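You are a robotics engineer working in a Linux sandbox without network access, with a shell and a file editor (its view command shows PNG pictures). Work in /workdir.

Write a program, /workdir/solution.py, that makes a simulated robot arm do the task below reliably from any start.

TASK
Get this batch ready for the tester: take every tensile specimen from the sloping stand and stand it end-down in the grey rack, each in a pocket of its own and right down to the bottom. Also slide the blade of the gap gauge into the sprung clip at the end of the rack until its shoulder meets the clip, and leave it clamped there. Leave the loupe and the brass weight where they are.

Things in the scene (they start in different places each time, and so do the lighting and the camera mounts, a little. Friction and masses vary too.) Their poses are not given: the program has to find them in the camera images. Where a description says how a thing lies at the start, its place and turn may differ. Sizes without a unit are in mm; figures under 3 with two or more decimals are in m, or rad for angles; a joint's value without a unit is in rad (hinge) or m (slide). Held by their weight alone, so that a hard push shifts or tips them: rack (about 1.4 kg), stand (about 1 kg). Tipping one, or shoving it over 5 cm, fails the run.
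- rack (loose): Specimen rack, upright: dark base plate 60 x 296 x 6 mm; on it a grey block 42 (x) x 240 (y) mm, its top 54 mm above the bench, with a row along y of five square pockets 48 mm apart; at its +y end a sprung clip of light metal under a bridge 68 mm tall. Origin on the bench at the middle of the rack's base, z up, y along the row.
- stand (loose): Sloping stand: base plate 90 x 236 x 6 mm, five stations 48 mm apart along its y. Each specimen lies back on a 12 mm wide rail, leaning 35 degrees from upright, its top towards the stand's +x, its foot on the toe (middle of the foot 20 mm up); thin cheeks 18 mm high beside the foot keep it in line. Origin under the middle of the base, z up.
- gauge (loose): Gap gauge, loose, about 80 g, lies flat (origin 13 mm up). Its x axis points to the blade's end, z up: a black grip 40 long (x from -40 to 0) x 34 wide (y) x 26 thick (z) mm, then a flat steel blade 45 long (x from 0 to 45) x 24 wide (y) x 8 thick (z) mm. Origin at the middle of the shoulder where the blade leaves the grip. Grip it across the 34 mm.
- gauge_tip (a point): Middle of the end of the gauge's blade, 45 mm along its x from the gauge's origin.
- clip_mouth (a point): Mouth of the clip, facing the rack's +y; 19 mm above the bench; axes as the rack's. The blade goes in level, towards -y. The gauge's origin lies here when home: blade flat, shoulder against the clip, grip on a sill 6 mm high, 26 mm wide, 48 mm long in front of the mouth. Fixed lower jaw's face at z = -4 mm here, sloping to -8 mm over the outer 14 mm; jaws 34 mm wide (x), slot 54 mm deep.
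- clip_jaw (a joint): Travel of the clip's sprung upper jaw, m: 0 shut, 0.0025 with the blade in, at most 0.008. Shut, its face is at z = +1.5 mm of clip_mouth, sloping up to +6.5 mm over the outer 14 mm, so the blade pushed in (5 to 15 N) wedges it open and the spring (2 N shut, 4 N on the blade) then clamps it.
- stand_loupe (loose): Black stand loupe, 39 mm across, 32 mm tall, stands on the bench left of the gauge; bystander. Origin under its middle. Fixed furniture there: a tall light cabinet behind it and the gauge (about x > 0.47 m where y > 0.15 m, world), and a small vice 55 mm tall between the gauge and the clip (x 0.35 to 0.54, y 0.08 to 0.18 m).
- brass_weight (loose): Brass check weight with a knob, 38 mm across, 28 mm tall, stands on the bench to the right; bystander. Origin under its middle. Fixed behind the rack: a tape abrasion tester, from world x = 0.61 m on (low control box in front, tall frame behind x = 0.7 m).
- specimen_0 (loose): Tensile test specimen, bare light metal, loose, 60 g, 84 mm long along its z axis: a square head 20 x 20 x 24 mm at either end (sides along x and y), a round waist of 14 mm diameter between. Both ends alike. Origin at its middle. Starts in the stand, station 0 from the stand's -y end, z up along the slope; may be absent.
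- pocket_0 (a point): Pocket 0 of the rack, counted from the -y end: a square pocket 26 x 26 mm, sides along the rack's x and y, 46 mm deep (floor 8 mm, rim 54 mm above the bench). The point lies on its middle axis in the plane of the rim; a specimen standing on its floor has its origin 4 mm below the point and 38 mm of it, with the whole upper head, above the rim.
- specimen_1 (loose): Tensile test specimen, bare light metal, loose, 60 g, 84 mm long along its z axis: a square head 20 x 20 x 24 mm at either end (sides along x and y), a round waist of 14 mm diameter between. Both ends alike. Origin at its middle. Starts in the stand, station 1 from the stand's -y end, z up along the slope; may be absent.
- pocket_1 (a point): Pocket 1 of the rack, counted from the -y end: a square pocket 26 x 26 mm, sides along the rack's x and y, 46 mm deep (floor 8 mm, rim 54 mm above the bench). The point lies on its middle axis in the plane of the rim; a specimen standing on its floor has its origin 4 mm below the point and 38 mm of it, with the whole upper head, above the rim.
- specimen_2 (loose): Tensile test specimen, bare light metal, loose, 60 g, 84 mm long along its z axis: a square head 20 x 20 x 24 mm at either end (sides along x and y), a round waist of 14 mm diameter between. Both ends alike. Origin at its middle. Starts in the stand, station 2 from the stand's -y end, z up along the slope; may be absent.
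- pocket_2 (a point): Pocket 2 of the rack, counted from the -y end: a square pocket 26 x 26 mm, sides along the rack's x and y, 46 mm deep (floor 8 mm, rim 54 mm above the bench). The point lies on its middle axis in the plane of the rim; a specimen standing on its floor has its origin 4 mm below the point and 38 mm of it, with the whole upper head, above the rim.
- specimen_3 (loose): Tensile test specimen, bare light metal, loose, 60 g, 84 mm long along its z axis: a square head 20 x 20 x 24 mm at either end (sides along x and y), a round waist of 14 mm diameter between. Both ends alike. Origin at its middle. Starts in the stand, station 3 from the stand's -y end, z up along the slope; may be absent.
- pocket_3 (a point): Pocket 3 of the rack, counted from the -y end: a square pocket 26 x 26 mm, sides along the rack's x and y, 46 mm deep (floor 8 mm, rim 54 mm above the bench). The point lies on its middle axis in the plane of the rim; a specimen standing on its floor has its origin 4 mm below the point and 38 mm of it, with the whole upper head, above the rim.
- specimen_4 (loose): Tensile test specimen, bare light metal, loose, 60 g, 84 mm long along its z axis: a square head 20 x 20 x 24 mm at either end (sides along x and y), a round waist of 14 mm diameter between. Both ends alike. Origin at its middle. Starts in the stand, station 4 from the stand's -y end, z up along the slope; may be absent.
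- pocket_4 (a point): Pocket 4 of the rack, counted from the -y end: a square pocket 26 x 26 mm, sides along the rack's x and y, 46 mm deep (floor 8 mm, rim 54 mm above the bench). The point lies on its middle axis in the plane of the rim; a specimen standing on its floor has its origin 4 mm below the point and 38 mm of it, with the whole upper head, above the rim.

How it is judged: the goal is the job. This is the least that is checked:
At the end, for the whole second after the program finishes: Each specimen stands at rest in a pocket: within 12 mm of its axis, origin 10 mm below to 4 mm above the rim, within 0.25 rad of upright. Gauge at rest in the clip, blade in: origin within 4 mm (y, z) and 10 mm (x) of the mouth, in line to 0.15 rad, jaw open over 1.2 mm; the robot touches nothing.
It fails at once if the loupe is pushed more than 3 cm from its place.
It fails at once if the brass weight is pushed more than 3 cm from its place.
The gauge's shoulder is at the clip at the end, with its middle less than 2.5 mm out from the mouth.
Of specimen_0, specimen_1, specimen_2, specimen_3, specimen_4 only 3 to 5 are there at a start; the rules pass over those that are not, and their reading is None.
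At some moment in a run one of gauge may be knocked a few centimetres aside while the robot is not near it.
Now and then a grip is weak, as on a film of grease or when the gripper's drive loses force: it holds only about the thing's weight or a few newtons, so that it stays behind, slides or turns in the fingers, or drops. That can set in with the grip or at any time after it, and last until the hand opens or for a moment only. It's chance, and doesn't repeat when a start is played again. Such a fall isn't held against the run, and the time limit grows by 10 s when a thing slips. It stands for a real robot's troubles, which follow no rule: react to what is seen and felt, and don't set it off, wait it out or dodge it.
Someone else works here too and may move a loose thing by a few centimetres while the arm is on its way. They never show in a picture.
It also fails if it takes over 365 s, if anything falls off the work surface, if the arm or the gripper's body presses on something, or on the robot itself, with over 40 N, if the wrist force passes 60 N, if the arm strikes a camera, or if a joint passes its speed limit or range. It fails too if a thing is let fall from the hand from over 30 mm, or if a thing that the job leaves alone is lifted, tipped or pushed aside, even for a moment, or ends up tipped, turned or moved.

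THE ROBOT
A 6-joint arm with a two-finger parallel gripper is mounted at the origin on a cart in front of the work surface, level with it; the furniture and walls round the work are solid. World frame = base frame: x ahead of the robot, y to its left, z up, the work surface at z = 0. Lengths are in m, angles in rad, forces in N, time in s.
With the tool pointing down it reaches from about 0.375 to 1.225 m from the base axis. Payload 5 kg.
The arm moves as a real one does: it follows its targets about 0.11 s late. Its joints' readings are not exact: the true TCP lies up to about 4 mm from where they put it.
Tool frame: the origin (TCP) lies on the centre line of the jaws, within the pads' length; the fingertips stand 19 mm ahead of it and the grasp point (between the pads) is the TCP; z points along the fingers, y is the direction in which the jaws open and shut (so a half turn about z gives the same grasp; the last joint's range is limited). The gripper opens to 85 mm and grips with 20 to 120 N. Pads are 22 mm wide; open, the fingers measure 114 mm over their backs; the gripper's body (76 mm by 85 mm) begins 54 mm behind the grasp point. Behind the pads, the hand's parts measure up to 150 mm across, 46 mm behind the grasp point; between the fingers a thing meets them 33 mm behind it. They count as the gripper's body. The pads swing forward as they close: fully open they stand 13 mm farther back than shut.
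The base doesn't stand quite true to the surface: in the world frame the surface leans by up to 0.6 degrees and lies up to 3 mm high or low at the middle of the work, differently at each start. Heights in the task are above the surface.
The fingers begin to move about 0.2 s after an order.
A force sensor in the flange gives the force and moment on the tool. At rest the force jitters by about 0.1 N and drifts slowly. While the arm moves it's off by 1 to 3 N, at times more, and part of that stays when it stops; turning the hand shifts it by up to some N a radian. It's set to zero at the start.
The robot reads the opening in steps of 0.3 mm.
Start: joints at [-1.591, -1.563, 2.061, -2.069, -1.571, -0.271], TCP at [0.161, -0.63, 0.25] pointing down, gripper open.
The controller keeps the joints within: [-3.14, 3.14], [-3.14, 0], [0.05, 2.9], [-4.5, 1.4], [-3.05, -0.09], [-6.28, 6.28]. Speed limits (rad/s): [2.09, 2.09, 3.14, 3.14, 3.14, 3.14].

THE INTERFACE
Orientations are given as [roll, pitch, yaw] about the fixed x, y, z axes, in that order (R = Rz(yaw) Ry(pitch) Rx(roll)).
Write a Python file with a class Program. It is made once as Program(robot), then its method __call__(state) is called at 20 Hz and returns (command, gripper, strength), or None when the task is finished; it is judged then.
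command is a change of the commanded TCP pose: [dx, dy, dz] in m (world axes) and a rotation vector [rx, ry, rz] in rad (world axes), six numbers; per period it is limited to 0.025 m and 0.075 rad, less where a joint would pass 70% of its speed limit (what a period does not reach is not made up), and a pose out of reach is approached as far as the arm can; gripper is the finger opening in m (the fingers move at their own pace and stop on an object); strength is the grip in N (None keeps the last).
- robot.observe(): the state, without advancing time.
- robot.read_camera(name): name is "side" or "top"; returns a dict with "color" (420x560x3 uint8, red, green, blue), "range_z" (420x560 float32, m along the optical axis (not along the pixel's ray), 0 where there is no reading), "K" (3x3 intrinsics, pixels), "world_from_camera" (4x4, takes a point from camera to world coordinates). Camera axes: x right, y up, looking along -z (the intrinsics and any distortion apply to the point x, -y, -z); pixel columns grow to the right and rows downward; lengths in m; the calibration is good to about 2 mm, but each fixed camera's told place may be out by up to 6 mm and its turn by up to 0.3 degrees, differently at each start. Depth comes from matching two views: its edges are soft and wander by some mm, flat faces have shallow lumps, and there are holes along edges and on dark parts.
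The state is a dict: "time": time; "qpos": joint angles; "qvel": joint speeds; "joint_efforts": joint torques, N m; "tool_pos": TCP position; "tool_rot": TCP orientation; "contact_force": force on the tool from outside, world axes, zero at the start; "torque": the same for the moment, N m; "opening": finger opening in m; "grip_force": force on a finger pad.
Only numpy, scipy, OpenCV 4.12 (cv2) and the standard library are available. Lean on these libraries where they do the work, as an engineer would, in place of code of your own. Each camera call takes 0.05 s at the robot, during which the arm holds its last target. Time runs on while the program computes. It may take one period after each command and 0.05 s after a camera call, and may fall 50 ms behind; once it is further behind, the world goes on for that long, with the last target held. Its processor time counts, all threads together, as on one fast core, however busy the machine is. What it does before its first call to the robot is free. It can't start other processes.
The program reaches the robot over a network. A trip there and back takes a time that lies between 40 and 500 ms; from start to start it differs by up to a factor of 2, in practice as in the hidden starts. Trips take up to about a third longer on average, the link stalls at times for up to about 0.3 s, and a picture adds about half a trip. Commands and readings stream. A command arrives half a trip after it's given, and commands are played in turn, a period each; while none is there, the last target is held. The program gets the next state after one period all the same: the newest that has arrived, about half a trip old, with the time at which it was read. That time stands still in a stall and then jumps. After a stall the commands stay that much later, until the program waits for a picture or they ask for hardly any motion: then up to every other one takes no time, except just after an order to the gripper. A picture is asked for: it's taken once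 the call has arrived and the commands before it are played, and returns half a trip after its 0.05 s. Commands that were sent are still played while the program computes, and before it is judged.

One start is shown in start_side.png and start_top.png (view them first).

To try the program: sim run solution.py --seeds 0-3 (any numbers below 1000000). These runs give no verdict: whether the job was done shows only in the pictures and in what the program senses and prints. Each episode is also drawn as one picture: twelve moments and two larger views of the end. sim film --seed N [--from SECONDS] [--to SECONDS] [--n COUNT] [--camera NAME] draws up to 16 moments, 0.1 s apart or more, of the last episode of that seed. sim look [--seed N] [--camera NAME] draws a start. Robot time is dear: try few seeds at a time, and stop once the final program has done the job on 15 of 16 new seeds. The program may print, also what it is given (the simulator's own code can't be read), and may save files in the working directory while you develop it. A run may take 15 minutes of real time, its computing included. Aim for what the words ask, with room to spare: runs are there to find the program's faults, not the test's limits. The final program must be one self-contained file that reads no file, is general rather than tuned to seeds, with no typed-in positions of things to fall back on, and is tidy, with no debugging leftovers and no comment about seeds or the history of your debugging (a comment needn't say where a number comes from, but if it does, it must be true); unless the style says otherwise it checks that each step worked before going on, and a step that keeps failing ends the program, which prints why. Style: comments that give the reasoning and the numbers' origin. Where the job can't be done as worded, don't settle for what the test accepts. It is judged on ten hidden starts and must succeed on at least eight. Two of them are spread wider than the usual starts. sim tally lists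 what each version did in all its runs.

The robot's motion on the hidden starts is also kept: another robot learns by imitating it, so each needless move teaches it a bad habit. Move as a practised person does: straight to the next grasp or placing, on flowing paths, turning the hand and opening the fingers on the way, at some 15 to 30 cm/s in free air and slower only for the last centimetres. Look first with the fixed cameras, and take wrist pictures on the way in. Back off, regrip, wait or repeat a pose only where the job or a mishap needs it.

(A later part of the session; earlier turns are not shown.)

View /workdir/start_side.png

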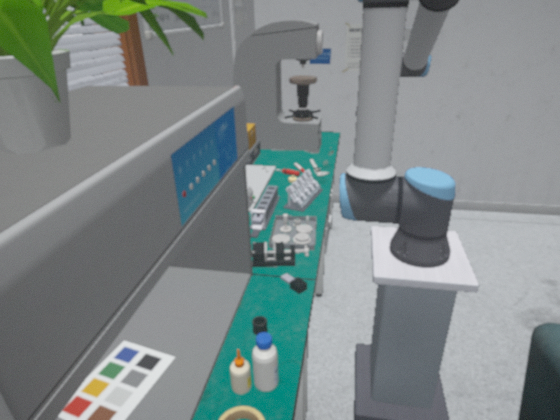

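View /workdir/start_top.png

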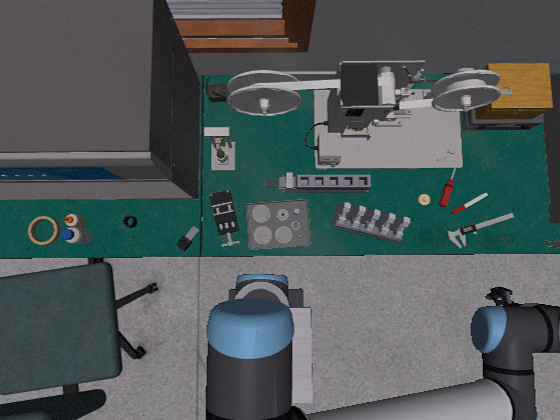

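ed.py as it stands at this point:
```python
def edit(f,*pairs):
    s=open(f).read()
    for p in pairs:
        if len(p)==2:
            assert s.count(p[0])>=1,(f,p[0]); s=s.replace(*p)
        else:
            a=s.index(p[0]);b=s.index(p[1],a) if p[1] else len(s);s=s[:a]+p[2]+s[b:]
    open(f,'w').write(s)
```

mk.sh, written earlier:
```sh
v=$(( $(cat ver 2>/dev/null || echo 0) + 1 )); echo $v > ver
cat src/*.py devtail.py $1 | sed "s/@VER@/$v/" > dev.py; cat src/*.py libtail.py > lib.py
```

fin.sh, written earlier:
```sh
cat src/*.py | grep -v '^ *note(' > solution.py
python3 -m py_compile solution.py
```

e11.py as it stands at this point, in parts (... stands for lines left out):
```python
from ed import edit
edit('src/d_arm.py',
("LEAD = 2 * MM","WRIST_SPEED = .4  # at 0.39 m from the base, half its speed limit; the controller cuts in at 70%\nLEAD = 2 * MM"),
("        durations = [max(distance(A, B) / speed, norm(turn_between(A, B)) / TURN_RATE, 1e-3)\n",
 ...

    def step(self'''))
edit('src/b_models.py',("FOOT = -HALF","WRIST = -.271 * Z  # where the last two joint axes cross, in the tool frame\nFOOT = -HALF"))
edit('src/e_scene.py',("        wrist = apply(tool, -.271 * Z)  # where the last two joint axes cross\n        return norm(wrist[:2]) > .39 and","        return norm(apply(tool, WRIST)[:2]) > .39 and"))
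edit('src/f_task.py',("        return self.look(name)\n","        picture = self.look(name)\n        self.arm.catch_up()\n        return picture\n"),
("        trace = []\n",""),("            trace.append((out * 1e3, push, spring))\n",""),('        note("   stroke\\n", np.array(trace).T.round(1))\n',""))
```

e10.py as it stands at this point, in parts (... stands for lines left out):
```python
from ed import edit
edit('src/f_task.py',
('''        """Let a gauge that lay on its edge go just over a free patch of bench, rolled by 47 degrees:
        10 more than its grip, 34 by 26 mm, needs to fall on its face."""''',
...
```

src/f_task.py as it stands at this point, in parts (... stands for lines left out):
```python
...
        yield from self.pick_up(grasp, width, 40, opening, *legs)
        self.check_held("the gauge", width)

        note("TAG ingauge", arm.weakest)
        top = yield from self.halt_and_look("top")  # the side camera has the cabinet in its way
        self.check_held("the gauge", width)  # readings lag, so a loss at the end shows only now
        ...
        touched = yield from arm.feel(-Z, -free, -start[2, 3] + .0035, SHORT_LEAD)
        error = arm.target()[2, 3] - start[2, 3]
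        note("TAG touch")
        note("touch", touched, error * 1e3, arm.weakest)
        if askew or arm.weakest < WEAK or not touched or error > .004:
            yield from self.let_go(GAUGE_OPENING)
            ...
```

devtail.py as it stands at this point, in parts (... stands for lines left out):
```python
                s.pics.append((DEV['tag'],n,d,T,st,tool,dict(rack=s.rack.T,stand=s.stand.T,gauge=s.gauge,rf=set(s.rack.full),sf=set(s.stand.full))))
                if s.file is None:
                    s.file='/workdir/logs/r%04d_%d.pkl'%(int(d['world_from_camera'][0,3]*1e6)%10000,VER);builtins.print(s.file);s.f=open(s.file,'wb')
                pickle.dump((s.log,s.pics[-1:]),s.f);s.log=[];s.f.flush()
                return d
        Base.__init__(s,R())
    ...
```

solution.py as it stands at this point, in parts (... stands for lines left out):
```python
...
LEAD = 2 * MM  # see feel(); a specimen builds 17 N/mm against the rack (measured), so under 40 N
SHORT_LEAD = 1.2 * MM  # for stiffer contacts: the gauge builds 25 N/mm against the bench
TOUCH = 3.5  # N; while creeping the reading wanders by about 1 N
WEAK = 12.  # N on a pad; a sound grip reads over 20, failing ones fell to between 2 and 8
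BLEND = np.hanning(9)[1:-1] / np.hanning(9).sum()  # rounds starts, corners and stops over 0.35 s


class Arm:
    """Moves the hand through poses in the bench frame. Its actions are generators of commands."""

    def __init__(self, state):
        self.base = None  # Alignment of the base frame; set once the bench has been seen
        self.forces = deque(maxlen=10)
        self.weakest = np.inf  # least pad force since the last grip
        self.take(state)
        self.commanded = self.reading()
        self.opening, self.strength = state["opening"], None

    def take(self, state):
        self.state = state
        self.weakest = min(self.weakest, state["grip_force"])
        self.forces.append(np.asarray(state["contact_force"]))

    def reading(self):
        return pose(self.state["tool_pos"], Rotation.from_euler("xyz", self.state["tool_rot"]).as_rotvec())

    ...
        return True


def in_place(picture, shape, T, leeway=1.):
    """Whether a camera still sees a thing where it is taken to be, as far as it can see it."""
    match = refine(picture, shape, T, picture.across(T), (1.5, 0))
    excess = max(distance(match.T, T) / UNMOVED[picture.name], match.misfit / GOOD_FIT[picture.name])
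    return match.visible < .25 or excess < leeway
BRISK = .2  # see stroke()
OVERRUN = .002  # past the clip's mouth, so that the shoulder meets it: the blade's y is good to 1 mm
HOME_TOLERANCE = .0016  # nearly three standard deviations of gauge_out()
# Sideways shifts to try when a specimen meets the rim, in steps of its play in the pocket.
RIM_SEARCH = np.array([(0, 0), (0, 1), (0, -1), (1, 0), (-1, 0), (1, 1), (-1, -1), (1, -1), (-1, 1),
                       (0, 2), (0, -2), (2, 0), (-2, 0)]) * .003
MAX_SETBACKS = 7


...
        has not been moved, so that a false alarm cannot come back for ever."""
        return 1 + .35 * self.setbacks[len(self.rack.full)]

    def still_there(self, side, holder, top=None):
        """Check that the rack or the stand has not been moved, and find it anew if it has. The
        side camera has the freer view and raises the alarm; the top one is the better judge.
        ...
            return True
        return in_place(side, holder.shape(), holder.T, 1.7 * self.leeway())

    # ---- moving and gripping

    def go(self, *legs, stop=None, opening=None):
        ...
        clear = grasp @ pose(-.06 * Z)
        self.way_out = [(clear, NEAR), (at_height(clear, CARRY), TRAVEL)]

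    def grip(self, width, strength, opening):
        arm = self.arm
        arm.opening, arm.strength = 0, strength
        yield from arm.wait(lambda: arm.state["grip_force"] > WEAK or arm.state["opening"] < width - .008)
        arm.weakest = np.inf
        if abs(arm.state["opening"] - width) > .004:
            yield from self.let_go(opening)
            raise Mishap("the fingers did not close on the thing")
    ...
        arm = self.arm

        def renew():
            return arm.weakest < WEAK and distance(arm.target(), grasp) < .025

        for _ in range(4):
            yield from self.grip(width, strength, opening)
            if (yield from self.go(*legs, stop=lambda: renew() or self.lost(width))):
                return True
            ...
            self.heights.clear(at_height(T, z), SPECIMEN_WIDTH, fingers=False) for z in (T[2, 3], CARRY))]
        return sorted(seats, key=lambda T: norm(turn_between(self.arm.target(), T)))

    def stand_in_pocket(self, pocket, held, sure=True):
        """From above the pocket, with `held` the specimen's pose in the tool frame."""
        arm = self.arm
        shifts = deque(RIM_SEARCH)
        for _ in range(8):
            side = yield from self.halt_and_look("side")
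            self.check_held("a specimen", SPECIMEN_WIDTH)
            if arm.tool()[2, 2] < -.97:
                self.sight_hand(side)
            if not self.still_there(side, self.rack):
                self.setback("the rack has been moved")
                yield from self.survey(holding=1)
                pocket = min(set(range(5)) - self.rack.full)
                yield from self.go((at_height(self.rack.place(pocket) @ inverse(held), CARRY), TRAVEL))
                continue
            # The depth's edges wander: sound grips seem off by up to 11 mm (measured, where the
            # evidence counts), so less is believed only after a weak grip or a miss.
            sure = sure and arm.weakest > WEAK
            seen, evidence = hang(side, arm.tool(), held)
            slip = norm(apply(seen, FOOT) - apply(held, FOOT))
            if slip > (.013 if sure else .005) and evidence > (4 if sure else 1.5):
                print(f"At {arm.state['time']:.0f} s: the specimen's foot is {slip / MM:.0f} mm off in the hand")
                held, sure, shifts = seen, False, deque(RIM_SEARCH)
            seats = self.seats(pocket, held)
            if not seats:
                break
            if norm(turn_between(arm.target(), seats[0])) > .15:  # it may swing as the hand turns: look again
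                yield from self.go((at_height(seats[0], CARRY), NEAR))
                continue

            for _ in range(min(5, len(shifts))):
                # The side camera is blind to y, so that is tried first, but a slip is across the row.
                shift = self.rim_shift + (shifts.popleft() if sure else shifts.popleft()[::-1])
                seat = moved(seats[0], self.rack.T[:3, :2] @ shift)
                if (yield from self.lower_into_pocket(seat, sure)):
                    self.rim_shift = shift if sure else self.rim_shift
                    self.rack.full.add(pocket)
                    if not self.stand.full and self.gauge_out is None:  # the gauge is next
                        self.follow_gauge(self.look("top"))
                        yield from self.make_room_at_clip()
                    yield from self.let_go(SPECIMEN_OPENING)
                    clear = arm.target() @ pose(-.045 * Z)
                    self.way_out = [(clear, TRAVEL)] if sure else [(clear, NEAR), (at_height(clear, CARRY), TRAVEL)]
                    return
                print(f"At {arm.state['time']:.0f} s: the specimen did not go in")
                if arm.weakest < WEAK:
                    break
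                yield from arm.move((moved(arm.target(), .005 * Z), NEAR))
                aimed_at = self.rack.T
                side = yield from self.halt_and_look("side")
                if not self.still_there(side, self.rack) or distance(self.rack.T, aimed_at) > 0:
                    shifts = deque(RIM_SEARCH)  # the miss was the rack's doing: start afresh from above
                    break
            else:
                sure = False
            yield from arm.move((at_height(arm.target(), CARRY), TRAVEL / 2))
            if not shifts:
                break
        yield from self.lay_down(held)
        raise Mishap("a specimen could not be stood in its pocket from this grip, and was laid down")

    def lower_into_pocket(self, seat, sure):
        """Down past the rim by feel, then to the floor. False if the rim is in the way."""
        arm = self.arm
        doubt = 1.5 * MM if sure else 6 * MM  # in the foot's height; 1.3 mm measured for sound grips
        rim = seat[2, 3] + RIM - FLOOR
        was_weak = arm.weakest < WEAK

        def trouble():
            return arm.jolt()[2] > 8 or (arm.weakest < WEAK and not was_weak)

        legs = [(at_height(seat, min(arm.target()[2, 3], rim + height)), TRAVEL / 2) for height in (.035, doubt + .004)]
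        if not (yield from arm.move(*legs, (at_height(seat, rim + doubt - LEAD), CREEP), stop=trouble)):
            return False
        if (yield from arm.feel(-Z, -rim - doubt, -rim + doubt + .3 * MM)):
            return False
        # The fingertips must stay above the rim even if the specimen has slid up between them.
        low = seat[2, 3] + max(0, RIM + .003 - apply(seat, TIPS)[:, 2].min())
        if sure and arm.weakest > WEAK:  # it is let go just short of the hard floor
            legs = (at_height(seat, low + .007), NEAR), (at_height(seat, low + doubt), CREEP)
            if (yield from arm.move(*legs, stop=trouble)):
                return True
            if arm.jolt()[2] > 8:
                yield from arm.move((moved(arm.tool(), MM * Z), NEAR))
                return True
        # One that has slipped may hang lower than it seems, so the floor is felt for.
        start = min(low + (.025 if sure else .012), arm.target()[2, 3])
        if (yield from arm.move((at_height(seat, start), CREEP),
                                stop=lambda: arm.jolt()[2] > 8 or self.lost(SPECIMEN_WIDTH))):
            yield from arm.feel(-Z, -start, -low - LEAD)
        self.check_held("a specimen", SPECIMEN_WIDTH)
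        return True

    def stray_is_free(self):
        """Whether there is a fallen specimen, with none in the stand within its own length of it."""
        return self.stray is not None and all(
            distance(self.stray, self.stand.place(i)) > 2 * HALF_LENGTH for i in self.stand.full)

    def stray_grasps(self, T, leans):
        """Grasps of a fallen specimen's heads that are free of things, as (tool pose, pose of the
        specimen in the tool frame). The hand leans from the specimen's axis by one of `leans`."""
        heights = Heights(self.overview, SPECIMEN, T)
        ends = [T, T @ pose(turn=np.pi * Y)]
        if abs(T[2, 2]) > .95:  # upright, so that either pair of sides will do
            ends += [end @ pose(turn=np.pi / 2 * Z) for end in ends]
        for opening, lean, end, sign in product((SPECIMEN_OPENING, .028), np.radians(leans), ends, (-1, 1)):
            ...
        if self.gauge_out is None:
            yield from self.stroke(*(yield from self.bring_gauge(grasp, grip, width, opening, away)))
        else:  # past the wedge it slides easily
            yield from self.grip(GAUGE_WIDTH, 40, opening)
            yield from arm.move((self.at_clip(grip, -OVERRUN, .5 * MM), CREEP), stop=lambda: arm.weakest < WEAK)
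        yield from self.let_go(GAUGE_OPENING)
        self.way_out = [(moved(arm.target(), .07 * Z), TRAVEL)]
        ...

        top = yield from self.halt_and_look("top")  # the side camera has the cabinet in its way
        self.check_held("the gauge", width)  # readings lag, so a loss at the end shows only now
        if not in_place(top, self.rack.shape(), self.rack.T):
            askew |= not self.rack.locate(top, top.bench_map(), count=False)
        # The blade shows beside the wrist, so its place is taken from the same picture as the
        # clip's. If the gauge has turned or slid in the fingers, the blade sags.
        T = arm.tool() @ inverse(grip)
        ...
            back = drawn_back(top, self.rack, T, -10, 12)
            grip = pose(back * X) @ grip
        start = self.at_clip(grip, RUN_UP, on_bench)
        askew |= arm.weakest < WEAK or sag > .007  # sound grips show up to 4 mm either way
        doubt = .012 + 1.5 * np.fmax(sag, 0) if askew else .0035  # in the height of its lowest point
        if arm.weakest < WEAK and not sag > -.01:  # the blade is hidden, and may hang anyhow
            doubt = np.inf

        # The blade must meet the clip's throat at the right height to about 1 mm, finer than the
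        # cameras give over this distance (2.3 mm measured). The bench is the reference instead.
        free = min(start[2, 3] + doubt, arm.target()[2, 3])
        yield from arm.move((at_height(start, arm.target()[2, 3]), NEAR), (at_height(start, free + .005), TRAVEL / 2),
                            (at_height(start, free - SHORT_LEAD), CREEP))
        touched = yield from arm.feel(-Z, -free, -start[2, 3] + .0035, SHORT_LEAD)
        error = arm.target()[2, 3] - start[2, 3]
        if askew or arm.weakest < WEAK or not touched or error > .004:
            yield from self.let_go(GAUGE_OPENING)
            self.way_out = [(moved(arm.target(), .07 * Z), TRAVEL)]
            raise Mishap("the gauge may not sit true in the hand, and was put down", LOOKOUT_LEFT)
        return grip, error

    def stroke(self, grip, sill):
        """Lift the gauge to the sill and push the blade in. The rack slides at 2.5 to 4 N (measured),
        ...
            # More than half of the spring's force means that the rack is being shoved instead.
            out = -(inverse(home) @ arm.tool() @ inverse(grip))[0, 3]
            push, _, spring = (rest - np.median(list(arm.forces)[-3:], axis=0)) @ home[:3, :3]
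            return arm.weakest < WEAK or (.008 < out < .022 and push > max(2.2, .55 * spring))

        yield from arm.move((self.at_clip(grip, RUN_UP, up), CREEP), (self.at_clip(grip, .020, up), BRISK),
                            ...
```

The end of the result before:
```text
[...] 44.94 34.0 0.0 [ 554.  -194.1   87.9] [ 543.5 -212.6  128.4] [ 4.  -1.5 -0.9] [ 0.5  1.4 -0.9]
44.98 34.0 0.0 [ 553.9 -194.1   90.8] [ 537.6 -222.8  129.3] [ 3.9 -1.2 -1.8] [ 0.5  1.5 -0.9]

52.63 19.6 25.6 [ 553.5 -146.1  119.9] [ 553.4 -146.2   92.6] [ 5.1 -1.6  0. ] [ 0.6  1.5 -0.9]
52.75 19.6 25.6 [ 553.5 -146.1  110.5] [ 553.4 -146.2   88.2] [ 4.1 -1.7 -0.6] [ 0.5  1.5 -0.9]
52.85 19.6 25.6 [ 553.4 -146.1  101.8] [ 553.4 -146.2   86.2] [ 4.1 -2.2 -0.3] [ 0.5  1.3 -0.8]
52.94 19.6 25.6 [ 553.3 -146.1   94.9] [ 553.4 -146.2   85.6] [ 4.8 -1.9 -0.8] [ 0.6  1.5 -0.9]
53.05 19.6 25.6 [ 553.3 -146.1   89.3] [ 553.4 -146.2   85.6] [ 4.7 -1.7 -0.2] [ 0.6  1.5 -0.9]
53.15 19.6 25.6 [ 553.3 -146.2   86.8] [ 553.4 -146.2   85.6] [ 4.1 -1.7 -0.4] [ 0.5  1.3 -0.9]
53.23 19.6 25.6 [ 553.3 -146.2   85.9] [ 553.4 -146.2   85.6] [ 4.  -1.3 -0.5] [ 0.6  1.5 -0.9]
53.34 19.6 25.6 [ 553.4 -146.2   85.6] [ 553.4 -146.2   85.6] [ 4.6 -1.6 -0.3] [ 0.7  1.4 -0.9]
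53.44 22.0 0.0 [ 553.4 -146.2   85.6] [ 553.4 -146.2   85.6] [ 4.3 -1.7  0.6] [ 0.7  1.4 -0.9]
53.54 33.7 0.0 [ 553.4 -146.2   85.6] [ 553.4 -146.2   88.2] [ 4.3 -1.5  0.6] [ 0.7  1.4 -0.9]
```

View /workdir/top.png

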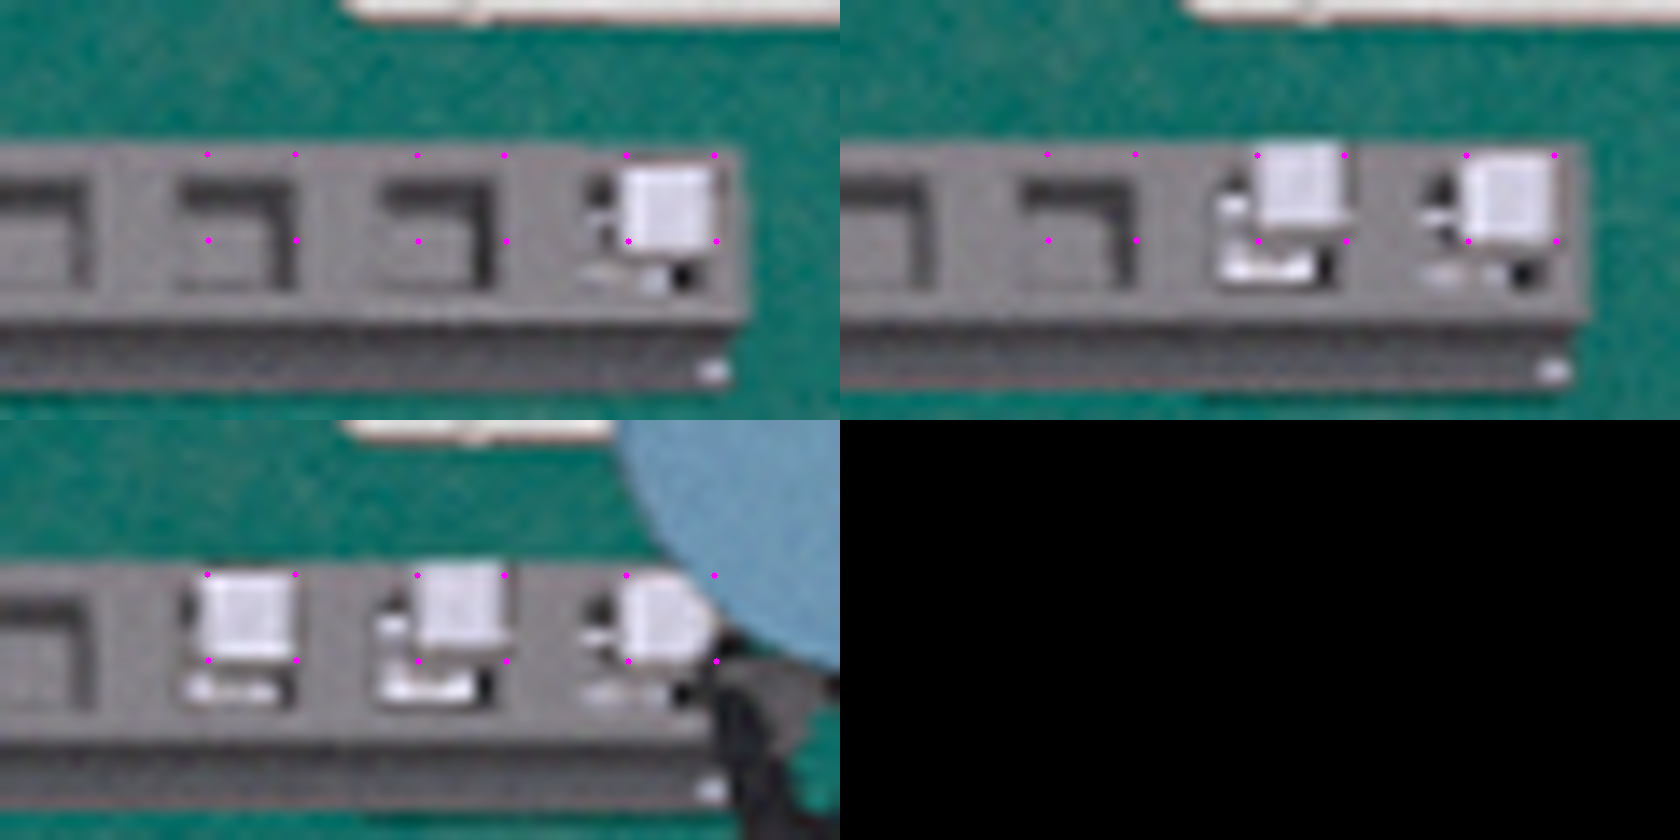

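```bash
cd /workdir; export OMP_NUM_THREADS=1; cat > t15.py <<'E'
from lib import *
import pickle,glob
def ld(f):
    P=[];L=[];h=open(f,'rb')
    try:
        while 1: a,b=pickle.load(h);L+=a
    except Exception: return L
L=ld('logs/r0961_21.pkl')
for g,s,c in L:
    if 41.6<s['time']<43.3: print('%.2f %.1f %.1f'%(s['time'],s['opening']*1e3,s['grip_force']),s['tool_pos']*1e3,s['contact_force'])
n=0;mins=[]
for f in sorted(glob.glob('logs/*.pkl')):
    L=ld(f)
    if not L: continue
    G=np.array([s['grip_force'] for _,s,_ in L]);O=np.array([s['opening'] for _,s,_ in L]);t=np.array([s['time'] for _,s,_ in L])
    on=np.flatnonzero(np.diff(np.r_[0,G>1,0].astype(int)));
    for a,b in zip(on[::2],on[1::2]):
        if b-a<8: continue
        g=G[a+1:b-2];n+=1;top=G[a:a+4].max()
        if g.min()<.88*top:
            k=np.flatnonzero(g<.88*top);print(f[6:13],L[a][0],'%.1f top %.1f min %.1f from %.2f for %.2f of %.2f'%(t[a],top,g.min(),k[0]*.05,len(k)*.05,(b-a)*.05))
        else: mins.append((round(top),g.min()))
m=np.array(mins);print(n,[(m[(m[:,0]>a)&(m[:,0]<=b),1].min()) for a,b in((22,29),(29,36),(36,50))])
E
python3 t15.py
```

```text
41.89 19.6 28.0 [ 553.1 -193.7  187.6] [ 3.8 -1.6 -0.8]
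41.94 19.6 28.0 [ 553.1 -193.7  187.6] [ 3.8 -1.4 -1.1]
41.98 19.6 28.0 [ 553.1 -193.7  187.5] [ 4.2 -1.5 -0.4]
42.03 19.6 28.0 [ 553.1 -193.7  187.6] [ 4.  -1.4 -0.9]
42.09 19.6 28.0 [ 553.1 -193.7  187.5] [ 3.8 -1.3 -0.4]
42.13 19.6 28.0 [ 553.1 -193.7  187.2] [ 4.  -1.  -0.5]
42.18 19.6 28.0 [ 553.3 -193.7  186.2] [ 3.5 -1.7  0.5]
42.24 19.6 28.0 [ 553.4 -193.8  183.7] [ 4.7 -1.3  0.4]
42.28 19.6 28.0 [ 553.5 -193.8  181.1] [ 5.1 -1.6  0.5]
42.33 19.6 28.0 [ 553.7 -193.9  176.6] [ 4.3 -1.   0.3]
42.38 19.6 28.0 [ 553.9 -193.9  172.2] [ 5.2 -0.9  0.3]
42.42 19.6 28.0 [ 554.  -193.9  166.2] [ 4.7 -0.8  0. ]
42.48 19.6 28.0 [ 554.1 -193.9  158.8] [ 4.6 -0.3 -0.4]
42.54 19.6 28.0 [ 554.1 -193.9  151.6] [ 4.3 -1.6  0.5]
42.58 19.6 28.0 [ 554.1 -193.9  146.8] [ 3.9 -1.5 -0.8]
42.64 19.6 28.0 [ 554.  -193.9  141. ] [ 3.1 -1.6 -0.9]
42.68 19.6 28.0 [ 554.  -193.9  137.8] [ 3.4 -1.2 -0.6]
42.73 19.6 28.0 [ 553.9 -193.9  134.7] [ 3.9 -0.7 -2.3]
42.79 19.6 28.0 [ 553.9 -193.9  132.4] [ 4.3 -1.7 -1.3]
42.83 19.6 28.0 [ 554.  -193.9  131.3] [ 3.9 -1.2 -0.8]
42.89 19.6 28.0 [ 554.  -193.9  130.4] [ 3.7 -1.2 -0.4]
42.93 19.6 28.0 [ 554.  -193.9  130. ] [ 4.3 -1.3 -0.7]
42.98 19.6 28.0 [ 554.  -193.9  129.8] [ 3.9 -1.3 -0.6]
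43.03 19.6 28.0 [ 554.  -194.   129.6] [ 4.2 -1.4  0.1]
43.09 19.6 28.0 [ 554.1 -194.   129.6] [ 4.1 -1.1 -0.3]
43.13 19.6 28.0 [ 554.1 -194.   129.4] [ 4.1 -1.5 -0.2]
43.19 19.6 28.0 [ 554.1 -194.   128.8] [ 4.2 -0.7 -0.3]
43.24 19.6 28.0 [ 554.1 -194.   128.3] [ 4.1 -0.9 -0.2]
43.29 19.6 28.0 [ 554.1 -194.   127.9] [ 4.4 -0.9  0.2]
0.pkl rim 48.2 top 13.6 min 9.2 from 0.00 for 0.10 of 0.40
0436_12 gcarry 120.3 top 42.8 min 3.9 from 0.20 for 0.15 of 0.50
0436_9. carry 6.3 top 25.8 min 10.9 from 1.60 for 7.30 of 9.05
0436_9. gcarry 38.1 top 40.1 min 9.1 from 0.00 for 0.15 of 1.50
0961_21 carry 57.0 top 25.6 min 13.1 from 0.20 for 0.80 of 8.75
1016.pk inhand 14.1 top 26.1 min 1.2 from 0.20 for 0.40 of 0.75
1016.pk inhand 22.8 top 26.3 min 2.4 from 0.25 for 0.35 of 0.75
3245.pk  5.4 top 25.6 min 1.9 from 0.20 for 0.35 of 0.70
3245_1. carry 29.7 top 25.9 min 13.8 from 2.90 for 1.60 of 4.65
3413_8. carry 5.7 top 26.6 min 4.3 from 0.45 for 0.10 of 7.75
3413_8. carry 26.5 top 26.8 min 1.6 from 0.20 for 0.20 of 0.55
4195_5. carry 19.9 top 26.5 min 1.6 from 0.15 for 0.30 of 0.60
4195_5. gcarry 40.8 top 40.4 min 7.2 from 2.00 for 0.15 of 9.25
5548_8. carry 5.7 top 26.3 min 3.3 from 0.20 for 0.35 of 0.70
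5548_8. carry 15.6 top 26.3 min 6.3 from 0.20 for 0.20 of 0.70
5816_3. carry 6.2 top 26.3 min 2.5 from 0.20 for 0.40 of 0.75
5816_3. carry 26.9 top 26.3 min 1.9 from 0.20 for 0.45 of 0.80
8079_5. stray 64.2 top 34.7 min 4.7 from 0.65 for 0.15 of 4.45
8079_9. carry 28.6 top 26.6 min 8.4 from 0.30 for 0.30 of 0.75
9228_11 gcarry 32.0 top 40.8 min 5.3 from 0.20 for 0.35 of 0.70
9228_13 gauge 42.9 top 2.0 min 1.6 from 0.00 for 0.05 of 0.50
9228_13 gauge 62.6 top 2.3 min 1.8 from 0.00 for 0.05 of 0.50
9228_13 gauge 82.4 top 1.5 min 1.3 from 0.00 for 0.05 of 0.60
9228_13 gauge 92.4 top 1.9 min 1.6 from 0.00 for 0.05 of 0.50
9228_14 carry 5.7 top 25.8 min 4.0 from 0.20 for 0.35 of 0.70
9228_14 gcarry 33.5 top 40.6 min 23.2 from 0.25 for 1.55 of 1.95
9228_14 gauge 97.7 top 40.0 min 32.1 from 0.45 for 1.85 of 2.45
9305.pk  6.0 top 25.4 min 1.4 from 0.15 for 0.50 of 0.80
9305_1. carry 23.3 top 25.6 min 7.3 from 0.15 for 0.45 of 0.75
9745_9. carry 13.8 top 25.9 min 21.5 from 0.80 for 3.55 of 4.50
207 [np.float64(22.85293221473694), np.float64(29.958399524912238), np.float64(38.04119068197906)]
```

```bash
cd /workdir; export OMP_NUM_THREADS=1; cat > t16.py <<'E'
from lib import *
import pickle,glob
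def ld(f):
    P=[];L=[];h=open(f,'rb')
    try:
        while 1: a,b=pickle.load(h);L+=a
    except Exception: return L
dev=[]
for f in sorted(glob.glob('logs/*_*.pkl')):
    L=ld(f)
    if not L: continue
    G=np.array([s['grip_force'] for _,s,_ in L]);t=np.array([s['time'] for _,s,_ in L]);F=np.array([s['contact_force'][2] for _,s,_ in L]);tag=[g for g,_,_ in L]
    on=np.flatnonzero(np.diff(np.r_[0,G>1,0].astype(int)));
    for a,b in zip(on[::2],on[1::2]):
        if b-a<40 or tag[a] not in('carry','gcarry'): continue
        e=next((i for i in range(a+30,b-2) if abs(F[i]-F[i-4])>6),b-2);e=min(e-2,a+(85 if tag[a]=='carry' else 70))
        g=G[a+2:e];d=g.max()-g.min();dev.append((tag[a],d))
        if d>(.6 if tag[a]=='carry' else 1.2): print(f[6:13],tag[a],'%.1f'%t[a],' '.join('%.0f'%(x*10) for x in G[a:e:2]))
for k in('carry','gcarry'): print(k,np.sort([d for g,d in dev if g==k]).round(1))
E
python3 t16.py
```

```text
0436_9. carry 6.3 258 258 258 258 257 257 257 257 257 256 257 257 257 257 257 256 253 120 109 109 109 109 109 109 109 109 109 109 109 109 109 109 109 109 109 109 109 109 109 109 109 109 109
0961_21 carry 39.0 188 258 258 257 257 257 257 257 257 257 258 258 258 257 257 257 257 257 257 257 280 280 280 280 280 280 280 280 280 280 280 280 280 280 280 280 280 280 280 280 280 280
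0961_21 carry 57.0 256 256 243 149 134 134 134 134 134 134 131 235 235 235 235 235 235 235 235 235 235 235 235 235 235 235 235 235 235
3245_1. carry 29.7 259 259 259 258 258 258 258 258 257 257 258 258 258 258 258 257 257 257 257 257 257 257 257 257 257 257 257 257 257 253 147 138 138 138 138 138 138 138 138 138 138 138 138
3413_8. carry 5.7 266 266 266 266 266 81 281 282 282 282 282 282 282 282 282 282 282 282 282 282 282 282 282 282 282 282 282 282 282 282 282 282 282 282 282 282 282 282 282 282 282 282 282
4195_5. gcarry 40.8 400 404 404 404 399 399 399 399 399 399 399 399 399 399 399 399 399 399 399 399 400 91 469 469 470 470 470 470 470 470 470 470 470 470 470
9745_9. carry 13.8 259 259 259 257 257 253 253 253 229 216 215 215 215 215 215 215 215 215 215 215 215 215 215 215 215 215 215 215 215 215 215 215 215 215 215 215 215 215 215 215 215 215 215
carry [ 0.   0.1  0.1  0.1  0.1  0.1  0.1  0.1  0.1  0.1  0.1  0.1  0.1  0.1  0.1  0.1  0.1  0.1  0.1  0.1  0.1  0.1  0.1  0.1  0.1  0.1  0.1  0.1  0.1  0.1  0.1  0.1  0.1  0.1  0.1  0.1  0.1  0.1  0.1
  0.1  0.1  0.1  0.1  0.1  0.1  0.1  0.1  0.2  0.2  0.2  0.2  0.2  0.2  0.2  0.2  0.2  0.2  0.2  0.2  0.2  0.2  0.2  0.2  0.2  0.2  0.2  0.2  0.2  0.2  0.2  0.2  0.2  0.2  0.2  0.2  0.2  0.2  0.2
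  0.2  0.2  0.2  0.2  0.2  0.2  0.2  0.2  0.2  0.2  0.2  0.2  0.2  0.2  0.2  0.2  0.2  0.3  2.3  4.4 12.1 12.5 14.9 24. ]
gcarry [ 0.1  0.1  0.3  0.3  0.3  0.4  0.4  0.4  0.5  0.5  0.5  0.5  0.5  0.5  0.5  0.5  0.5  0.5  0.5  0.6  0.6  0.6  0.6  0.6 39.7]
```

```bash
cd /workdir; export OMP_NUM_THREADS=1; cat > e15.py <<'E'
from ed import edit
edit('src/d_arm.py',
("WEAK = 12.","BLEND =",'''HOLDING = 12.  # N on a pad; a sound grip reads over 20
STEADY = .06  # a sound grip's pad force stays within 2% in free air (measured); slips changed it by 9% or more
'''),
("class Arm:",'''class Grip:
    """Watches the pad force of one grip, from a moment after the given time, when it has built up."""

    def __init__(self, time):
        self.start, self.forces = time + .08, []

    def take(self, state):
        if state["time"] > self.start:
            self.forces.append(state["grip_force"])

    def weakened(self):
        return bool(self.forces) and min(self.forces) < max(HOLDING, (1 - STEADY) * self.forces[0])

    def faltered(self):
        """A lapse too short to be seen leaves the force higher than it was; so can a contact."""
        return self.weakened() or (bool(self.forces) and max(self.forces) > (1 + STEADY) * self.forces[0])


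class Arm:'''),
("        self.weakest = np.inf  # least pad force since the last grip\n","        self.grip = Grip(np.inf)\n"),
("        self.weakest = min(self.weakest, state[\"grip_force\"])\n","        self.grip.take(state)\n"),
("    def reading(self):","    def watch_grip(self):\n        self.grip = Grip(self.state[\"time\"])\n\n    def reading(self):"))
edit('src/e_scene.py',
("\n\ndef in_place(",'''
    def follow(self, top, least=UNMOVED["top"]):
        """Find it anew with the hand nearby. Returns how far it has been moved, if by at least
        `least`, else 0; None if it is not seen well."""
        before = self.T
        if not self.locate(top, top.bench_map(), count=False):
            return None
        if distance(self.T, before) < least:
            self.T = before
        return distance(self.T, before)


def in_place('''))
edit('src/f_task.py',
("    def still_there(self","    # ---- moving and gripping",'''    def still_there(self, side, holder, top=None, leeway=1.):
        """Check that the rack or the stand has not been moved, and find it anew if it has. The
        side camera has the freer view and raises the alarm; the top one is the better judge.
        False if the arm hides too much for the two to agree."""
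        if in_place(side, holder.shape(), holder.T, leeway * self.leeway()):
            return True
        shift = holder.follow(top or self.look("top"))
        return shift == 0 or (shift is not None and in_place(side, holder.shape(), holder.T, 1.7 * self.leeway()))

'''),
("# Sideways shifts to try when a specimen meets the rim, in steps of its play in the pocket.","MAX_SETBACKS =",
'''# Sideways shifts to try when a specimen meets the rim. It has 3 mm of play each way, so that steps
# of 4.5 mm leave no gaps.
RIM_SEARCH = np.array([(0, 0), (0, 1), (0, -1), (1, 0), (-1, 0), (1, 1), (-1, -1), (1, -1), (-1, 1),
                       (0, 2), (0, -2), (2, 0), (-2, 0)]) * .0045
'''),
('arm.state["grip_force"] > WEAK or','arm.state["grip_force"] > HOLDING or'),
("        arm.weakest = np.inf\n","        arm.watch_grip()\n"),
("    def grip(self, width","    def close_on(self, width"),("self.grip(","self.close_on("),
("return arm.weakest < WEAK and distance(arm.target(), grasp) < .025","return arm.grip.weakened() and distance(arm.target(), grasp) < .025"),
("    def stand_in_pocket(self","    def stray_is_free",'''    def stand_in_pocket(self, pocket, held, sure=True):
        """From above the pocket, with `held` the specimen's pose in the tool frame. `sure` tells
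        that this pose is good to a millimetre or two."""
        arm = self.arm
        shifts = deque(RIM_SEARCH)
        for _ in range(8):
            note("TAG inhand", arm.grip.faltered())
            side = yield from self.halt_and_look("side")
            self.check_held("a specimen", SPECIMEN_WIDTH)
            if arm.tool()[2, 2] < -.97:
                self.sight_hand(side)
            # A false alarm costs only a top picture here, so the side camera is given less leeway.
            if not self.still_there(side, self.rack, leeway=.8):
                self.setback("the rack has been moved")
                yield from self.survey(holding=1)
                pocket = min(set(range(5)) - self.rack.full)
                yield from self.go((at_height(self.rack.place(pocket) @ inverse(held), CARRY), TRAVEL))
                continue
            # The depth's edges wander, so that sound grips can seem 11 mm off (measured). Smaller
            # slips are left to the search at the rim.
            sure = sure and not arm.grip.faltered()
            seen, evidence = hang(side, arm.tool(), held)
            slip = norm(apply(seen, FOOT) - apply(held, FOOT))
            if slip > (.015 if sure else .011) and evidence > 4:
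                print(f"At {arm.state['time']:.0f} s: the specimen's foot is {slip / MM:.0f} mm off in the hand")
                held, sure, shifts = seen, False, deque(RIM_SEARCH)
            seats = self.seats(pocket, held)
            if not seats or not shifts:
                break
            if norm(turn_between(arm.target(), seats[0])) > .15:  # it may swing as the hand turns: look again
                yield from self.go((at_height(seats[0], CARRY), NEAR))
                continue

            note("TAG insert")
            if (yield from self.search_pocket(seats[0], shifts, sure)):
                self.rack.full.add(pocket)
                if not self.stand.full and self.gauge_out is None:  # the gauge is next
                    self.follow_gauge(self.look("top"))
                    yield from self.make_room_at_clip()
                yield from self.let_go(SPECIMEN_OPENING)
                clear = arm.target() @ pose(-.045 * Z)
                self.way_out = [(clear, TRAVEL)] if sure else [(clear, NEAR), (at_height(clear, CARRY), TRAVEL)]
                return
            yield from arm.move((at_height(arm.target(), CARRY), TRAVEL / 2))
        yield from self.lay_down(held)
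        raise Mishap("a specimen could not be stood in its pocket from this grip, and was laid down")

    def search_pocket(self, seat, shifts, sure):
        """Lower the specimen to its seat, using up `shifts` for as long as it meets the rim.
        False when it is time for a fresh look from higher up."""
        arm = self.arm
        for _ in range(min(7, len(shifts))):
            # The side camera is blind to y, so that is tried first, but a slip is across the row.
            shift = self.rim_shift + (shifts.popleft() if sure else shifts.popleft()[::-1])
            was_weak = arm.grip.weakened()
            if (yield from self.lower_into_pocket(moved(seat, self.rack.T[:3, :2] @ shift), sure)):
                self.rim_shift = shift if sure else self.rim_shift
                return True
            print(f"At {arm.state['time']:.0f} s: the specimen did not go in")
            if arm.grip.weakened() and not was_weak:
                break
            yield from arm.move((moved(arm.target(), .005 * Z), NEAR))
            shift = self.rack.follow((yield from self.halt_and_look("top")), .003)
            if not arm.grip.weakened():
                arm.watch_grip()  # afresh, as the knock on the rim has changed the pad force
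            if shift or self.lost(SPECIMEN_WIDTH):  # the miss says nothing of where the pocket is
                shifts.clear()
                shifts.extend(RIM_SEARCH)
                break
        return False

    def lower_into_pocket(self, seat, sure):
        """Down past the rim by feel, then to the floor. False if the rim is in the way."""
        arm = self.arm
        doubt = 1.5 * MM if sure else 10 * MM  # in the foot's height; 1.3 mm measured for sound grips
        rim = seat[2, 3] + RIM - FLOOR
        was_weak = arm.grip.weakened()

        def trouble():
            return arm.jolt()[2] > 8 or (arm.grip.weakened() and not was_weak)

        legs = [(at_height(seat, min(arm.target()[2, 3], rim + height)), TRAVEL / 2) for height in (.035, doubt + .004)]
        if not (yield from arm.move(*legs, (at_height(seat, rim + doubt - LEAD), CREEP), stop=trouble)):
            return False
        if (yield from arm.feel(-Z, -rim - doubt, -rim + doubt + .3 * MM)):
            return False
        # The fingertips must stay above the rim even if the specimen has slid up between them.
        low = seat[2, 3] + max(0, RIM + .003 - apply(seat, TIPS)[:, 2].min())
        if sure and not arm.grip.faltered():  # it is let go just short of the hard floor
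            legs = (at_height(seat, low + .007), NEAR), (at_height(seat, low + doubt), CREEP)
            if (yield from arm.move(*legs, stop=trouble)):
                return True
            if arm.jolt()[2] > 8:
                yield from arm.move((moved(arm.tool(), MM * Z), NEAR))
                return True
        # One that has slipped may hang lower than it seems, so the floor is felt for.
        start = min(low + .02, arm.target()[2, 3])
        if (yield from arm.move((at_height(seat, start), CREEP),
                                stop=lambda: arm.jolt()[2] > 8 or self.lost(SPECIMEN_WIDTH))):
            yield from arm.feel(-Z, -start, -low - LEAD)
        self.check_held("a specimen", SPECIMEN_WIDTH)
        return True

'''),
("CREEP), stop=lambda: arm.weakest < WEAK)","CREEP), stop=arm.grip.weakened)"),
('note("TAG ingauge", arm.weakest)','note("TAG ingauge", arm.grip.faltered())'),
('''        if not in_place(top, self.rack.shape(), self.rack.T):
            askew |= not self.rack.locate(top, top.bench_map(), count=False)
''','''        if not in_place(top, self.rack.shape(), self.rack.T):
            askew |= self.rack.follow(top) is None
'''),
("        askew |= arm.weakest < WEAK or sag","\n        # The blade must meet",'''        faltered = arm.grip.faltered()
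        askew |= sag > .007  # sound grips show up to 4 mm either way
        doubt = .012 + 1.5 * np.fmax(sag, 0) if askew or faltered else .0035  # in the height of its lowest point
        if faltered and not sag > -.01:  # the blade is hidden, and may hang anyhow
            askew, doubt = True, np.inf
'''),
('note("touch", touched, error * 1e3, arm.weakest)','note("touch", touched, error * 1e3, arm.grip.weakened())'),
("        if askew or arm.weakest < WEAK or not touched or error > .004:","        if askew or not touched or error > .004:"),
("        return grip, error\n",'''        if faltered or arm.grip.weakened():  # it now lies true on the bench, between the fingers
            print(f"At {arm.state['time']:.0f} s: weak grip, gripping again")
            yield from self.let_go(opening)
            yield from self.close_on(width, 40, opening)
        return grip, error
'''),
("            return arm.weakest < WEAK or (.008","            return arm.state[\"grip_force\"] < HOLDING or (.008"),
)
edit('devtail.py',("pickle.dump((s.log,s.pics[-1:]),s.f);s.log=[];s.f.flush()","pickle.dump((s.log,s.pics[-1:] if s.f.tell()<5e7 else []),s.f);s.log=[];s.f.flush()"))
E
python3 e15.py; sh fin.sh; sh mk.sh; grep -n "weakest\|WEAK" solution.py;  awk 'length>120{print NR": "$0}' solution.py; cat > t17.py <<'E'
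from lib import *
import glob
for f in sorted(glob.glob('logs/*_[5789].pkl')+glob.glob('logs/*_1[358].pkl')):
    L,P=load(f);G=np.array([s['grip_force'] for _,s,_ in L]);tag=[g for g,_,_ in L]
    on=np.flatnonzero(np.diff(np.r_[0,G>1,0].astype(int)))
    for a,b in zip(on[::2],on[1::2]):
        if tag[a]=='gcarry' and b-a>60:
            k=next((i for i in range(a,b) if tag[i]=='touch'),None)
            if k: print(f[6:13],G[a:a+4],'to touch %.1f %.1f'%(G[a+2:k+2].min(),G[a+2:k+2].max()),'stroke %.1f'%G[k:b-2].min())
E
python3 t17.py; sim run dev.py --seeds 203 2>&1 | cut -c1-200
```

```text
0436_13 [42.7 42.7 42.7 42.7] to touch 42.4 47.2 stroke 43.5
0436_13 [40.1 40.5 40.5 40.5] to touch 40.0 41.2 stroke 39.9
0436_9. [15.1 40.  40.1 40.1] to touch 39.7 41.4 stroke 39.8
2580_18 [38.2 40.  40.  40. ] to touch 39.7 41.2 stroke 39.8
3413_8. [39.1 39.2 39.2 39.2] to touch 39.1 41.4 stroke 39.7
3597_18 [37.9 39.7 39.7 39.7] to touch 39.6 41.4 stroke 39.7
4195_5. [40.  40.4 40.4 40.4] to touch 7.2 47.7 stroke 47.6
4195_5. [40.8 41.3 41.3 41.3] to touch 40.8 41.8 stroke 40.2
4791_7. [40.6 40.4 40.4 40.4] to touch 39.9 41.8 stroke 39.9
5061_9. [21.9 40.  40.2 40.2] to touch 39.7 41.7 stroke 39.8
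5548_8. [39.8 40.2 40.2 40.2] to touch 39.6 41.1 stroke 39.6
6934_5. [37.9 39.9 39.8 39.8] to touch 39.4 42.4 stroke 39.5
7717_5. [40.8 40.8 40.8 40.8] to touch 40.3 41.7 stroke 40.0
8079_5. [40.6 40.4 40.4 40.4] to touch 39.8 41.9 stroke 39.9
8079_9. [39.9 40.3 40.3 40.3] to touch 39.8 41.9 stroke 39.8
9228_15 [14.7 39.8 39.8 39.8] to touch 39.7 41.6 stroke 39.8
9745_9. [14.7 40.8 40.6 40.6] to touch 40.1 42.4 stroke 40.1
seed 203: ran (69.89 s, 2.93 s of it while the program computed)
  peaks (forces smoothed over 0.04 s; joint_speed as a share of its limit): {'wrist_N': 28.53, 'joint_speed': 0.3}; upsets: ['rack was moved 23 mm at 10.2 s', 'gauge knocked at 24.2 s']
  printed:
    /workdir/logs/r0961_22.pkl
    0.2 locate stand [ 412.51 -387.49] -0.062 0.243 1.000 {1, 2, 3, 4}
    0.2 locate rack [ 561.61 -137.15] 0.008 0.187 1.000 set()
    0.2 gauge [431.72 387.04] 0.477 0.242 1.000 2.036
    At 6 s: weak grip, gripping again
    At 11 s: the specimen did not go in
    11.5 locate rack [ 550.64 -117.1 ] 0.009 0.267 0.658 set()
    13.1 locate rack [ 550.48 -117.1 ] 0.009 0.272 0.671 set()
    18.1 locate rack [ 550.52 -117.06] 0.009 0.266 1.000 {0}
    22.3 locate rack [ 550.44 -117.04] 0.006 0.237 0.444 {0}
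    27.3 locate rack [ 550.57 -116.97] 0.009 0.285 1.000 {0, 1}
    31.4 locate rack [ 551.07 -116.93] 0.006 0.341 0.408 {0, 1}
    36.3 locate rack [ 550.58 -116.66] 0.008 0.303 0.962 {0, 1, 2}
    40.4 locate rack [ 550.82 -116.24] 0.006 0.361 0.428 {0, 1, 2}
    49.1 gauge [464.33 429.58] 0.584 0.310 1.000 1.495
    49.1 gauge grasp 0.000 0.034 -0.240 0.014
    At 49 s: sliding the rack by 40 mm to make room at the clip
    51.7 gauge grasp 0.000 0.034 -0.240 0.014
    At 57 s: weak grip, gripping again
    62.4 locate rack [ 550.77 -153.64] 0.009 0.299 0.960 {0, 1, 2, 3}
    62.4 sag 0.983 6.100
    64.5 touch True 0.612 False
    68.1 locate rack [ 550.67 -154.26] 0.010 0.406 1.000 {0, 1, 2, 3}
    68.1 locate stand [ 412.96 -387.01] -0.065 0.226 1.000 set()
    68.1 gauge out -0.300 -0.849
    Done: 4 specimens in the rack, the gauge in the clip.
seed 203 drawn, picture: /workdir/pics/film_70_203.png
1 run
```

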